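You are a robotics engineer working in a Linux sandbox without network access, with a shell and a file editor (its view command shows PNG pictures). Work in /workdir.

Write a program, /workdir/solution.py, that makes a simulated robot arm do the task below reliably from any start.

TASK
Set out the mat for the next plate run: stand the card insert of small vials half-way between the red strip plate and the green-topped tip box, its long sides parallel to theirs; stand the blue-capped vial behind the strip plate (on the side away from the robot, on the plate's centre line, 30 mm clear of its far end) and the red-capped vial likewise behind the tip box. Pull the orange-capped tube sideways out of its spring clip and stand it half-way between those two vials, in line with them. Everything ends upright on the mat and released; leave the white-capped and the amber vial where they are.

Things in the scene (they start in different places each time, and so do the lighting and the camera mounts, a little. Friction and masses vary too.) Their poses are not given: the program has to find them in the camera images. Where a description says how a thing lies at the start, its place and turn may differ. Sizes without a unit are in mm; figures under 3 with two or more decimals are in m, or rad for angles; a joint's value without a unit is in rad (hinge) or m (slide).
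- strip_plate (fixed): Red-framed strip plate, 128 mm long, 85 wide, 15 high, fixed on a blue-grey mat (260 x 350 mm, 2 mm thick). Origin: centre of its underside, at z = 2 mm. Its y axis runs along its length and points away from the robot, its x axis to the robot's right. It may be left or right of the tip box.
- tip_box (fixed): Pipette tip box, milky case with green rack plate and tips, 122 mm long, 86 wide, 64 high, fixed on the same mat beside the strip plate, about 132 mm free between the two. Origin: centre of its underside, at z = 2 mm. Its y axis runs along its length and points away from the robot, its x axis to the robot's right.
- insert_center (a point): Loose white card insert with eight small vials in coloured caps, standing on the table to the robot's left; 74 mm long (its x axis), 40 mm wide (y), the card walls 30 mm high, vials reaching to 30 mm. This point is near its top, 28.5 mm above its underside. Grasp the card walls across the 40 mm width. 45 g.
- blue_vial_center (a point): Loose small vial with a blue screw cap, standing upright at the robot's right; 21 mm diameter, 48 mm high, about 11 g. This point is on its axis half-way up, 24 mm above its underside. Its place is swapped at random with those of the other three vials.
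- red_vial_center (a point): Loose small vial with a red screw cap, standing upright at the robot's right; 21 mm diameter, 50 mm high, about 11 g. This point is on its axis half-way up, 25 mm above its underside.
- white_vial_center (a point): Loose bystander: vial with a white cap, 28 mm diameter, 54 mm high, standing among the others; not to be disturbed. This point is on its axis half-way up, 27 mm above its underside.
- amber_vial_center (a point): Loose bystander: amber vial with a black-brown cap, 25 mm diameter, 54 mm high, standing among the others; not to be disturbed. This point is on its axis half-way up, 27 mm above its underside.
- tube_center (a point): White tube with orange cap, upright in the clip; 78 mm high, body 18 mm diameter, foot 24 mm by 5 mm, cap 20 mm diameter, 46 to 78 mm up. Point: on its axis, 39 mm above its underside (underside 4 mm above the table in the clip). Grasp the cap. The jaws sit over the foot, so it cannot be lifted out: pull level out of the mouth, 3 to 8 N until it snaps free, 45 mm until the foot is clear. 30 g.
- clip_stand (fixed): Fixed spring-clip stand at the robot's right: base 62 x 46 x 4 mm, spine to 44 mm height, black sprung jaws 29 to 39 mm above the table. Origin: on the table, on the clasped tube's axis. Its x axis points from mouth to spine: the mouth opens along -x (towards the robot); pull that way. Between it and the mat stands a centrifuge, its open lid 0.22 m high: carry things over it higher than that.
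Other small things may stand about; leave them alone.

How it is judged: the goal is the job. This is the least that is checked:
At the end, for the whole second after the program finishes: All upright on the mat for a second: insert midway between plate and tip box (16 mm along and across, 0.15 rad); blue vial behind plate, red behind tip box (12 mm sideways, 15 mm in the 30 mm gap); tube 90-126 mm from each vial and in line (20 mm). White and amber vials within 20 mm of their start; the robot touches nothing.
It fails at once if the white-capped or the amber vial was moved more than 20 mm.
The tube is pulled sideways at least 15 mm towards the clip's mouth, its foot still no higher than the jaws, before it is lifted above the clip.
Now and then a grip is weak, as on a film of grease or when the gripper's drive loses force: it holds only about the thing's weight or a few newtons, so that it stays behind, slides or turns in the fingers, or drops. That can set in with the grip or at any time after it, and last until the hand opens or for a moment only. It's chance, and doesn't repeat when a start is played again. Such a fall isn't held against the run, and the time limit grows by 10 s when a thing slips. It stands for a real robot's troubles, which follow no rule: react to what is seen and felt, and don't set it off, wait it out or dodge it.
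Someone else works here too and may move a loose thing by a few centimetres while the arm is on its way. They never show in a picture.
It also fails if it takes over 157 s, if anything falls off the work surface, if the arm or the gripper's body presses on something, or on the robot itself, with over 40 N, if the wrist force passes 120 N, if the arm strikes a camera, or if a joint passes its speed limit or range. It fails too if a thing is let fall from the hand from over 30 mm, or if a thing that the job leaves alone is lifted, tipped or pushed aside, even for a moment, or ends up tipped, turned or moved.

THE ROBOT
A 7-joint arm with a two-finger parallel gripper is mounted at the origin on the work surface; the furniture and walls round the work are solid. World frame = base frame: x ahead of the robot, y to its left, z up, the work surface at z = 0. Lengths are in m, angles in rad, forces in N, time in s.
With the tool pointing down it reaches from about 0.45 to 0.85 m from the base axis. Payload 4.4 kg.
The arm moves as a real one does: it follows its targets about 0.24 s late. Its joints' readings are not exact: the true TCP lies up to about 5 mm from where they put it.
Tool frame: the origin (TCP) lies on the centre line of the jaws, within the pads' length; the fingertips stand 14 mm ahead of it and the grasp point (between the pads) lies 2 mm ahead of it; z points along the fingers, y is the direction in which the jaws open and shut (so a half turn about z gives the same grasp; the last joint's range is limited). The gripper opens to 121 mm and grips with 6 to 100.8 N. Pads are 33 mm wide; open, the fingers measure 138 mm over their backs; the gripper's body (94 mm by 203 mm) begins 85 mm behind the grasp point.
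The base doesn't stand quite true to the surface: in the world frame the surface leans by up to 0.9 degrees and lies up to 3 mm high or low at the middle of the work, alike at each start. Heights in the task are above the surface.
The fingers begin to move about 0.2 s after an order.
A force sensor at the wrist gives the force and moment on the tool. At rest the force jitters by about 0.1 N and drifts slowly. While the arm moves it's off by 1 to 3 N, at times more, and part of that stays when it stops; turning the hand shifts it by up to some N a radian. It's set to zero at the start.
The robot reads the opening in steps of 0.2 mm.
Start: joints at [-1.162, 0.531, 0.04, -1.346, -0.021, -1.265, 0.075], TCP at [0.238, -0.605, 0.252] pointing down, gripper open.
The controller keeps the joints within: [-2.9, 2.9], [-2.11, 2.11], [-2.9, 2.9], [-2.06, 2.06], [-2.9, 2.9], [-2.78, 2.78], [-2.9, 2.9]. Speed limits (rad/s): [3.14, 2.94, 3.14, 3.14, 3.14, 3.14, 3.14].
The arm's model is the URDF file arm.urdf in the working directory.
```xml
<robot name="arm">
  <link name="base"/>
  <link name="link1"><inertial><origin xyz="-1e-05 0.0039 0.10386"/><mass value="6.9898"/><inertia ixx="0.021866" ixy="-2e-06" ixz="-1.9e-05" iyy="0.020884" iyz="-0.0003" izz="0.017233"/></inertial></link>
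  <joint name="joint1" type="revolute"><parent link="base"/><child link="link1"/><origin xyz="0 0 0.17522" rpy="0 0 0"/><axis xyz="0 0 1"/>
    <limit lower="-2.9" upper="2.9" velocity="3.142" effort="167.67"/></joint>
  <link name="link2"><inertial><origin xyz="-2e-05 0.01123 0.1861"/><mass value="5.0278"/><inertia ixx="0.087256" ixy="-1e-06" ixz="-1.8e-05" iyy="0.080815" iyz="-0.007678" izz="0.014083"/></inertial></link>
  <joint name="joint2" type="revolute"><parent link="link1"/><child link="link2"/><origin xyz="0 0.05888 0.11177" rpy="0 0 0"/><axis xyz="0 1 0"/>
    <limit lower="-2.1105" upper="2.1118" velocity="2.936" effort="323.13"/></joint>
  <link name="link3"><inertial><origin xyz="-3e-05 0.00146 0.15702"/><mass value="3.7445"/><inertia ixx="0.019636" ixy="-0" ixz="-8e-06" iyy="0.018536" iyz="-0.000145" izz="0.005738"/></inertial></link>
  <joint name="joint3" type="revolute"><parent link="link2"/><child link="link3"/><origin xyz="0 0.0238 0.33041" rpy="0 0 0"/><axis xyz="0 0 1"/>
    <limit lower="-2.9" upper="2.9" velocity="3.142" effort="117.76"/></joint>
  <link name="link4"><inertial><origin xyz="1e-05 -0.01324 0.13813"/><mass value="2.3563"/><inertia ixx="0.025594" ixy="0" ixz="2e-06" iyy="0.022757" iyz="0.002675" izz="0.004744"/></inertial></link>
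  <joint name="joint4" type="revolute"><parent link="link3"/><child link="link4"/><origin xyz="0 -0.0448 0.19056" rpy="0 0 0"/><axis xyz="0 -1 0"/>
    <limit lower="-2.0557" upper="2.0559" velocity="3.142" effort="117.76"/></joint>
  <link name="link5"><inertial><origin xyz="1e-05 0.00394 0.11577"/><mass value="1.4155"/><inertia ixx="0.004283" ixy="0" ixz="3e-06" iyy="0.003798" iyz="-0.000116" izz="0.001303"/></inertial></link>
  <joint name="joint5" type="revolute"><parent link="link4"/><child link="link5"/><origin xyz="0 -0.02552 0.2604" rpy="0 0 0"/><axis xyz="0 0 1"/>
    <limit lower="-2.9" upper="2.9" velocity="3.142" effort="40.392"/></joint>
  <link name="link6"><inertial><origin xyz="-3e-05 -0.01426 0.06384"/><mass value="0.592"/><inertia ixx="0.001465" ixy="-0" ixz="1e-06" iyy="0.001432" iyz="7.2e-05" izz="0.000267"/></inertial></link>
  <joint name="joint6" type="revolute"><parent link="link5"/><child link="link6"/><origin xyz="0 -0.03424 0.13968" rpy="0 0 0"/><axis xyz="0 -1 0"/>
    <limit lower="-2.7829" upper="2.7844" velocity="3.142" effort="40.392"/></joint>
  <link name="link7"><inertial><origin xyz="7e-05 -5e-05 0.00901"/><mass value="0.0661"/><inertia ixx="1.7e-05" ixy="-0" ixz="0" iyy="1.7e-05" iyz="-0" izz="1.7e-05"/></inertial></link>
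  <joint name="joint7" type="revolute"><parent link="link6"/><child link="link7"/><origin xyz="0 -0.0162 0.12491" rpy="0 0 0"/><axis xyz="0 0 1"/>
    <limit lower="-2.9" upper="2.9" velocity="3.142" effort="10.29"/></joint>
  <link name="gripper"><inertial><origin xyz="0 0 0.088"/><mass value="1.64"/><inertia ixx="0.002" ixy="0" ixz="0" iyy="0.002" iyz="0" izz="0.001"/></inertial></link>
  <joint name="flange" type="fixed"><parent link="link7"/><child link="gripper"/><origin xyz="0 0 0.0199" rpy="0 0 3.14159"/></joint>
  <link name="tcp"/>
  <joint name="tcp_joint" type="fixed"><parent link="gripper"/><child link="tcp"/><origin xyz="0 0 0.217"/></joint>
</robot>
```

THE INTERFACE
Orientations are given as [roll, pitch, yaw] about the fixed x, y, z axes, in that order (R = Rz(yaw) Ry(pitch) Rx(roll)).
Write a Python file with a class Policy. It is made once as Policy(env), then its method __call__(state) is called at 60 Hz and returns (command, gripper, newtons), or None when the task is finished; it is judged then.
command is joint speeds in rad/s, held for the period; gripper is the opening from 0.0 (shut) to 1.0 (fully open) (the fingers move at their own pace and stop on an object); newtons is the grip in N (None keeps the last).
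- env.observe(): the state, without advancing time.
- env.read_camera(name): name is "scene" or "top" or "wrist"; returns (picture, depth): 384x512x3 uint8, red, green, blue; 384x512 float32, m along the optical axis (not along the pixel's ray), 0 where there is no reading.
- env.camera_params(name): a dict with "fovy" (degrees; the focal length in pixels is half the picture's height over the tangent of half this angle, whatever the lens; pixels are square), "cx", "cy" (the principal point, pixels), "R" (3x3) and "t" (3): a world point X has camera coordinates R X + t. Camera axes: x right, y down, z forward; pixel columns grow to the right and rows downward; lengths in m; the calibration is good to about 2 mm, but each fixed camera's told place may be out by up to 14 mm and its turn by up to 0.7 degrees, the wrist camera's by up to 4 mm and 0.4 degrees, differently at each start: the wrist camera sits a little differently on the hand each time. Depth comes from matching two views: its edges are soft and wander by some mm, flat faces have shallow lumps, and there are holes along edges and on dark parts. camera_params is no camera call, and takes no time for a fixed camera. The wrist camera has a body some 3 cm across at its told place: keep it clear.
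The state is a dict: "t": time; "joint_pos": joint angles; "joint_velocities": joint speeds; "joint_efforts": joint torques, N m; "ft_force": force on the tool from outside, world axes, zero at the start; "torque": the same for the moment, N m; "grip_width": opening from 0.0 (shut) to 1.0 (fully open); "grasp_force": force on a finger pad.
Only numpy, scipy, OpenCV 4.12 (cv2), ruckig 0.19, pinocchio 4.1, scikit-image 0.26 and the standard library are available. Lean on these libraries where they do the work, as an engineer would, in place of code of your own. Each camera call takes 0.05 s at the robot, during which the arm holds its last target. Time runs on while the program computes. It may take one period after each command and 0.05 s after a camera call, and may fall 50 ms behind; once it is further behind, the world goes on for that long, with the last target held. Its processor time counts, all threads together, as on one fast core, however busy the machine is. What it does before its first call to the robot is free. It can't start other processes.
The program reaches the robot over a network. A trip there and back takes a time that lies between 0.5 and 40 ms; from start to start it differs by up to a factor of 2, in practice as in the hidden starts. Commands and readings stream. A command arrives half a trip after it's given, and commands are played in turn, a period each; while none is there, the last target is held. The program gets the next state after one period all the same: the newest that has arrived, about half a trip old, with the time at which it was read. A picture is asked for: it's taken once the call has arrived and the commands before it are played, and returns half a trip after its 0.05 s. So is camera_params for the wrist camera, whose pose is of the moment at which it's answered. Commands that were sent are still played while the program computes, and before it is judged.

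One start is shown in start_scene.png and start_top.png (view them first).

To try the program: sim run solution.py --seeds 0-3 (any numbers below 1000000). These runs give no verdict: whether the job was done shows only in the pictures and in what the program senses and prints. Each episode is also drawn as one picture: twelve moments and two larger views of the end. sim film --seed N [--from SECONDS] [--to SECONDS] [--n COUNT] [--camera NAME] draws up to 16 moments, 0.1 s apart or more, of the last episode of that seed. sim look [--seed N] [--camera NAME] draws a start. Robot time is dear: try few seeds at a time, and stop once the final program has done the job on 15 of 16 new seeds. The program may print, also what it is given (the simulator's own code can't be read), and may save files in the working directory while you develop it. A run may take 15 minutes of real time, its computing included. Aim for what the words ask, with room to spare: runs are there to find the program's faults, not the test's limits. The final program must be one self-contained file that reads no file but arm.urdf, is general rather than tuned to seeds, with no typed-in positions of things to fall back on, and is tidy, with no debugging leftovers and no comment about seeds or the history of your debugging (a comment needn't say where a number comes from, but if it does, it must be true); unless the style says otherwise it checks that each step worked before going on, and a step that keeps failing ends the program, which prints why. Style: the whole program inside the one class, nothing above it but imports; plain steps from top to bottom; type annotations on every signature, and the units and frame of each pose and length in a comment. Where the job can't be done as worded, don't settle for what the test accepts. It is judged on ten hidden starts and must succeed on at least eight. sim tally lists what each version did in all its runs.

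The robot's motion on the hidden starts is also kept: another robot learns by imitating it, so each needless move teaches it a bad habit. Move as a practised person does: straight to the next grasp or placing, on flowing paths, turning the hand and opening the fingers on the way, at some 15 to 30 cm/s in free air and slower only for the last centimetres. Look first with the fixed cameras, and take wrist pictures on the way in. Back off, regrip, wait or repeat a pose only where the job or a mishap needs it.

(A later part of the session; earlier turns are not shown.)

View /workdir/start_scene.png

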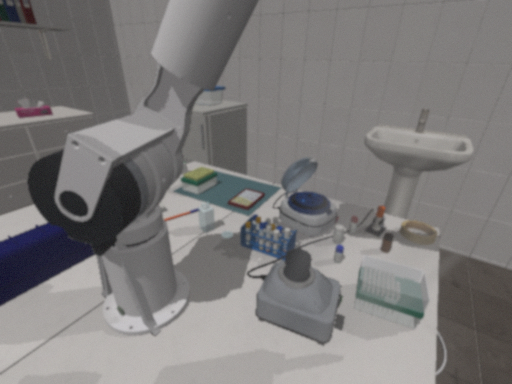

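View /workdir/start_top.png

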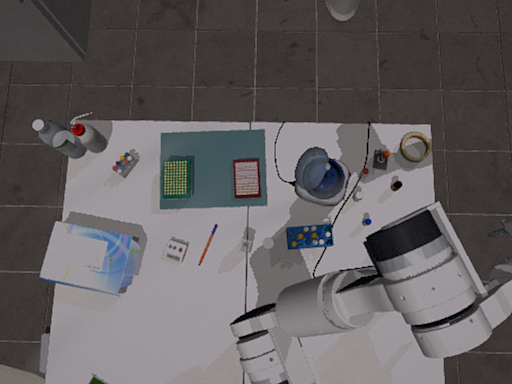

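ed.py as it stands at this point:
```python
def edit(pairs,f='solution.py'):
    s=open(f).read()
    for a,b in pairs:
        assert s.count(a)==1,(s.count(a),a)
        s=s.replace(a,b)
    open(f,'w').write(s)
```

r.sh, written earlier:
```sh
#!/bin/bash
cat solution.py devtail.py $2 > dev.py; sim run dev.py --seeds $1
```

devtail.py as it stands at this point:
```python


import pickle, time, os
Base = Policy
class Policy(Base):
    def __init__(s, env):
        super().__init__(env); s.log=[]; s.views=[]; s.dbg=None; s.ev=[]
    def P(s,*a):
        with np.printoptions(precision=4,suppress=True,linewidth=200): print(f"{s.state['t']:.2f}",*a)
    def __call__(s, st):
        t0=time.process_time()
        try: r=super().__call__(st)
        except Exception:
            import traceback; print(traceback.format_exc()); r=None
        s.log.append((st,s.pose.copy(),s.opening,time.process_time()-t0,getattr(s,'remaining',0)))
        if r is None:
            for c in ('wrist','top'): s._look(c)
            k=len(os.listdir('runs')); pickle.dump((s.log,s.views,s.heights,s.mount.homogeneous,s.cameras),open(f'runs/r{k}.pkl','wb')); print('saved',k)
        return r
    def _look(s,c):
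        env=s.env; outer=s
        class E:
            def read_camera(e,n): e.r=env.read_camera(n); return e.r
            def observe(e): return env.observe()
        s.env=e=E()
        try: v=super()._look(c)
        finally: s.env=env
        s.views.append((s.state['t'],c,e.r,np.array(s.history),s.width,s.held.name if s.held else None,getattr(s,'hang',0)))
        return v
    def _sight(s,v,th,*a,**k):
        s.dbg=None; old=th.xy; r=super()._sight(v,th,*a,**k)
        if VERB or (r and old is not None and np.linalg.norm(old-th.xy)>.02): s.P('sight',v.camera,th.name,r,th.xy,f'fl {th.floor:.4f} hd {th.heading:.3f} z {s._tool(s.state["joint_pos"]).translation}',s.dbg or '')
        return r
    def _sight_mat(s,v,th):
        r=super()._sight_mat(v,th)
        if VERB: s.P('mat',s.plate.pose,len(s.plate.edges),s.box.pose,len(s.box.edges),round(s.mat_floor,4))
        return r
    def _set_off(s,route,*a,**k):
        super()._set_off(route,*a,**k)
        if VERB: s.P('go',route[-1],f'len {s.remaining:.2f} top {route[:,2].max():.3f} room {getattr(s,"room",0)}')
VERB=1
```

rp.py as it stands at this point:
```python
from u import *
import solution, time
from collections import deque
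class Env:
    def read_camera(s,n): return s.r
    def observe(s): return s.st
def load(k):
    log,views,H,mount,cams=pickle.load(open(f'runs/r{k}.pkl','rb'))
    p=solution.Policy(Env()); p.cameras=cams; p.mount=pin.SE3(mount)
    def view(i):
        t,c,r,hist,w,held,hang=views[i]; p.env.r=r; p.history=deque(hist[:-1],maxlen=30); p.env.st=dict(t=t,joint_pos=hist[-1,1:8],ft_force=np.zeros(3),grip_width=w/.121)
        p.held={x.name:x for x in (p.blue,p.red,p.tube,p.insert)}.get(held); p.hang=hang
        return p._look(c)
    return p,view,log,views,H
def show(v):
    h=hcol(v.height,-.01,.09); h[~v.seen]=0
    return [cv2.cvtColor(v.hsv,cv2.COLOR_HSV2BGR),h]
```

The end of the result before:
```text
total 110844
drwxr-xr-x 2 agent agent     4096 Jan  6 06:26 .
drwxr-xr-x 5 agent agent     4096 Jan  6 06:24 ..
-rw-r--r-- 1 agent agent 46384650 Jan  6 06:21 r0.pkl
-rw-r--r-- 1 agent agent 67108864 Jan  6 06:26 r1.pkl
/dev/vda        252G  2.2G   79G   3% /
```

```bash
cd /workdir; rm runs/*; python3 - <<'E'
from ed import edit
edit([("k=len(os.listdir('runs')); pickle.dump((s.log,s.views,s.heights,s.mount.homogeneous,s.cameras),open(f'runs/r{k}.pkl','wb')); print('saved',k)",
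"""k=len([f for f in os.listdir('runs') if f[0]=='r']); pickle.dump((s.log,s.heights,s.mount.homogeneous,s.cameras),open(f'runs/r{k}.pkl','wb')); print('saved',k)
            for j in range(0,len(s.views),40): pickle.dump(s.views[j:j+40],open(f'runs/v{k}_{j//40}.pkl','wb'))
            gf=[(round(l[0]['t'],2),round(l[0]['grasp_force'],1),round(l[0]['grip_width']*121,1)) for a,l in zip(s.log,s.log[1:]) if l[5] and a[5] and (abs(l[0]['grasp_force']-a[0]['grasp_force'])>3 or abs(l[0]['grip_width']-a[0]['grip_width'])>.003) and l[2]==0]
            print('grip events',gf[:14],'maxF',max((round(np.linalg.norm(l[0]['ft_force']),1),round(l[0]['t'],1)) for l in s.log))"""),
("getattr(s,'remaining',0)))","getattr(s,'remaining',0),s.held.name if s.held else None))"),
("VERB=1","VERB=0"),
("        if VERB: s.P('go'","        if 1: s.P('go'"),
("np.linalg.norm(old-th.xy)>.02)","np.linalg.norm(old-th.xy)>.016)"),
("s.P('sight',v.camera,th.name,r,th.xy","s.P('sight',v.camera,th.name,r,old,th.xy"),
],'devtail.py')
edit([("log,views,H,mount,cams=pickle.load(open(f'runs/r{k}.pkl','rb'))","log,H,mount,cams=pickle.load(open(f'runs/r{k}.pkl','rb')); import glob; views=sum([pickle.load(open(f,'rb')) for f in sorted(glob.glob(f'runs/v{k}_*'))],[])")],'rp.py')
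E
./r.sh 1-6
```

```text
seed 1: ran (37.53 s, 0.07 s of it while the program computed)
  peaks (forces smoothed over 0.04 s; joint_speed as a share of its limit): {'wrist_N': 21.49, 'joint_speed': 0.24}
  printed:
    0.11 go [ 0.3852 -0.3862  0.0179 -1.0472  0.     -0.    ] len 0.52 top 0.337 room 0.024
    1.57 sight wrist red vial True [ 0.3852 -0.3862] [ 0.3923 -0.4054] fl -0.0016 hd 0.000 z [ 0.3218475  -0.48367092  0.24853778] 
    3.56 go [ 0.5256  0.3091  0.0298  0.148   0.     -0.    ] len 1.04 top 0.277 room 0.016
    8.98 sight top tube True [ 0.549  -0.3287] [ 0.5572 -0.3478] fl -0.0061 hd 0.000 z [0.53752187 0.28782195 0.03536094] 
    8.98 go [ 0.3191 -0.3037  0.0165 -1.309   0.     -0.6807] len 0.94 top 0.241 room 0.024
    13.92 go [ 0.5691  0.0691  0.0245 -0.4057  0.     -0.    ] len 0.82 top 0.275 room 0.024
    18.55 go [ 0.5562 -0.3493  0.0559 -1.5708  0.     -0.    ] len 0.75 top 0.257 room 0.024
    22.88 go [ 0.5533  0.1794  0.0602 -0.2618  0.     -0.    ] len 0.92 top 0.312 room 0.024
    28.34 sight top insert True [0.5025 0.4126] [0.5105 0.3932] fl -0.0003 hd 0.024 z [0.55408945 0.17942918 0.06694189] (array([0.0662, 0.0345]), np.float32(0.051892325))
    28.34 go [ 0.5105  0.3932  0.0217  0.0237  0.     -0.    ] len 0.40 top 0.174 room 0.024
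    31.44 go [ 0.4508  0.1656  0.0193  0.1304  0.     -0.2862] len 0.45 top 0.162 room 0.024
    34.76 go [ 0.4509  0.1656  0.145   0.1289  0.     -0.2731] len 0.12 top 0.145 room 0.024
    Done.
    saved 1
    grip events [] maxF (np.float64(24.0), 34.5)
seed 2: ran (39.73 s, 0.11 s of it while the program computed)
  peaks (forces smoothed over 0.04 s; joint_speed as a share of its limit): {'wrist_N': 26.89, 'joint_speed': 0.45}; upsets: ['insert was moved 19 mm at 18.2 s']
  printed:
    0.12 go [ 0.4765 -0.2839  0.0367 -1.5708  0.     -0.    ] len 0.51 top 0.252 room 0.016
    2.75 go [ 0.4673 -0.2899  0.0253 -1.5708  0.     -0.    ] len 0.14 top 0.109 room 0.016
    4.77 go [ 0.5445  0.0369  0.0417  0.8897  0.     -0.    ] len 0.90 top 0.299 room 0.024
    9.77 go [ 0.346  -0.3887  0.0358  0.2618  0.     -0.    ] len 0.80 top 0.282 room 0.016
    14.29 go [ 0.561   0.2479  0.0457 -0.1508  0.     -0.    ] len 0.96 top 0.280 room 0.024
    19.44 go [ 0.5579 -0.3649  0.0751 -1.5708  0.     -0.    ] len 0.92 top 0.269 room 0.024
    24.34 go [ 0.5484  0.1414  0.0769 -0.2618  0.     -0.    ] len 0.93 top 0.322 room 0.024
    29.89 sight top insert True [0.5494 0.4119] [0.5664 0.4036] fl 0.0163 hd 0.447 z [0.5492151  0.1413452  0.06425898] (array([0.0744, 0.0317]), np.float32(0.05283057))
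    29.89 go [ 0.5664  0.4036  0.0383  0.4465  0.     -0.    ] len 0.49 top 0.196 room 0.024
    33.23 go [ 0.4454  0.1562  0.0357 -0.1525  0.     -0.3316] len 0.53 top 0.195 room 0.024
    36.92 go [ 0.4444  0.1553  0.1441 -0.148   0.     -0.3693] len 0.12 top 0.144 room 0.012
    Done.
    saved 3
    grip events [(15.74, 14.9, 19.9), (15.76, 8.3, 20.0), (15.78, 4.6, 20.2), (15.86, 20.0, 19.7)] maxF (np.float64(28.0), 9.5)
seed 3: ran (37.88 s, 0.13 s of it while the program computed)
  peaks (forces smoothed over 0.04 s; joint_speed as a share of its limit): {'wrist_N': 15.74, 'joint_speed': 0.25}; upsets: ['insert was moved 25 mm at 16.0 s']
  printed:
    0.11 go [ 0.3994 -0.3127  0.034  -0.2618  0.     -0.    ] len 0.49 top 0.252 room 0.024
    3.44 go [ 0.5464  0.0441  0.035   1.0345  0.     -0.    ] len 0.78 top 0.281 room 0.024
    7.95 go [ 0.3654 -0.4061  0.036  -0.2618  0.     -0.    ] len 0.87 top 0.277 room 0.024
    12.65 go [ 0.5319  0.2745  0.036   0.2769  0.     -0.    ] len 0.99 top 0.280 room 0.024
    17.93 go [ 0.5349 -0.3343  0.0731 -1.5708  0.     -0.    ] len 0.94 top 0.275 room 0.024
    23.01 go [ 0.5369  0.1647  0.0684 -0.2618  0.     -0.    ] len 0.92 top 0.324 room 0.024
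    28.46 sight top insert True [0.4946 0.3735] [0.4757 0.4058] fl 0.0042 hd -0.017 z [0.53769784 0.16465704 0.06658225] (array([0.0659, 0.032 ]), np.float32(0.05421924))
    28.46 go [ 0.4757  0.4058  0.0326 -0.017   0.4    -0.    ] len 0.46 top 0.184 room 0.008
    31.66 go [ 0.434   0.1639  0.0343  0.0119  0.4    -0.    ] len 0.47 top 0.182 room 0.024
    35.05 go [0.436  0.1625 0.1514 0.0096 0.4    0.    ] len 0.12 top 0.151 room 0.024
    Done.
    saved 0
    grip events [(31.76, 28.8, 40.8), (31.77, 17.3, 40.8), (31.79, 12.6, 40.8)] maxF (np.float64(16.3), 7.7)
seed 4: ran (37.0 s, 0.08 s of it while the program computed)
  peaks (forces smoothed over 0.04 s; joint_speed as a share of its limit): {'wrist_N': 15.65, 'joint_speed': 0.33}
  printed:
    0.11 go [ 0.4264 -0.3044  0.0106 -1.0472  0.     -0.    ] len 0.48 top 0.255 room 0.024
    3.46 go [ 0.5241  0.1127  0.015   0.8935  0.     -0.    ] len 0.88 top 0.271 room 0.024
    8.30 go [ 0.347  -0.2416  0.0124 -0.7854  0.     -0.862 ] len 0.81 top 0.244 room 0.024
    12.80 go [ 0.5555  0.3216  0.0183 -0.1296  0.     -0.    ] len 0.86 top 0.237 room 0.016
    17.60 go [ 0.5403 -0.3007  0.0494 -1.5708  0.     -0.    ] len 0.90 top 0.245 room 0.024
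    22.36 go [ 0.5434  0.2143  0.0499 -0.2618  0.     -0.    ] len 0.90 top 0.303 room 0.024
    27.76 go [ 0.5335  0.442   0.0101  0.3861  0.     -0.    ] len 0.43 top 0.167 room 0.024
    30.86 go [ 0.4419  0.2287  0.0095 -0.1356  0.     -0.1328] len 0.46 top 0.160 room 0.024
    34.23 go [ 0.4422  0.2293  0.1422 -0.1414  0.     -0.1048] len 0.12 top 0.142 room 0.024
    Done.
    saved 2
    grip events [] maxF (np.float64(16.6), 34.0)
seed 5: ran (32.5 s, 0.06 s of it while the program computed)
  peaks (forces smoothed over 0.04 s; joint_speed as a share of its limit): {'wrist_N': 26.96, 'joint_speed': 0.32}
  printed:
    0.11 go [ 0.4841 -0.3577  0.0215 -1.0472  0.     -0.    ] len 0.49 top 0.252 room 0.024
    3.46 go [ 0.5627  0.0916  0.0256 -0.1067  0.     -0.    ] len 0.82 top 0.276 room 0.016
    8.03 go [ 0.3264 -0.345   0.018   0.2618  0.     -0.3407] len 0.81 top 0.256 room 0.016
    12.64 go [ 0.5812  0.3072  0.0248  0.4196  0.     -0.    ] len 0.96 top 0.261 room 0.024
    17.80 go [ 0.5478 -0.3119  0.0584 -1.5708  0.     -0.    ] len 0.94 top 0.253 room 0.024
    22.77 go [ 0.5729  0.2     0.0582 -0.2618  0.     -0.    ] len 0.91 top 0.305 room 0.024
    28.22 go [ 0.5358  0.4368  0.0213 -0.4414 -0.2    -0.    ] len 0.44 top 0.179 room 0.004
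    Stopped: the insert is nowhere to be seen.
    saved 4
    grip events [(22.89, 29.9, 17.6), (22.91, 16.8, 17.9), (22.93, 9.4, 18.1), (22.94, 5.2, 18.2), (23.12, 40.1, 17.6)] maxF (np.float64(29.8), 7.7)
seed 6: ran (38.5 s, 0.08 s of it while the program computed)
  peaks (forces smoothed over 0.04 s; joint_speed as a share of its limit): {'wrist_N': 20.11, 'joint_speed': 0.31}
  printed:
    0.11 go [ 0.4755 -0.3944  0.0346 -1.0472  0.     -0.    ] len 0.44 top 0.252 room 0.024
    3.24 go [ 0.5913  0.3039  0.0361  1.0066  0.     -0.    ] len 1.08 top 0.294 room 0.024
    8.81 go [ 0.4805 -0.3139  0.0365  0.      0.     -0.    ] len 0.93 top 0.277 room 0.024
    13.71 go [ 0.5794  0.0866  0.0384 -0.0241  0.     -0.    ] len 0.74 top 0.279 room 0.024
    18.07 go [ 0.5853 -0.2917  0.0739 -1.5708  0.     -0.    ] len 0.73 top 0.262 room 0.0
    22.83 go [ 0.5868  0.1959  0.0699 -0.2618  0.     -0.    ] len 0.88 top 0.312 room 0.024
    28.17 go [ 0.5686  0.4134  0.0317 -0.2161 -0.2    -0.    ] len 0.42 top 0.186 room 0.004
    30.42 go [ 0.5761  0.4124  0.0285 -0.2572  0.     -0.    ] len 0.16 top 0.105 room 0.016
    32.52 go [ 0.4836  0.2002  0.029  -0.0337  0.     -0.    ] len 0.42 top 0.159 room 0.024
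    35.73 go [ 0.4848  0.1999  0.1473 -0.0368  0.      0.    ] len 0.12 top 0.147 room 0.024
    Done.
    saved 5
    grip events [(14.12, 11.0, 20.0), (14.14, 20.2, 19.7), (23.2, 22.4, 17.8), (23.22, 12.5, 18.1), (23.23, 7.0, 18.1), (23.25, 40.4, 17.8)] maxF (np.float64(21.2), 35.4)
seed 1 drawn, picture: /workdir/pics/film_17_1.png
seed 2 drawn, picture: /workdir/pics/film_17_2.png
seed 3 drawn, picture: /workdir/pics/film_17_3.png
seed 4 drawn, picture: /workdir/pics/film_17_4.png
seed 5 drawn, picture: /workdir/pics/film_17_5.png
seed 6 drawn, picture: /workdir/pics/film_17_6.png
6 run
```

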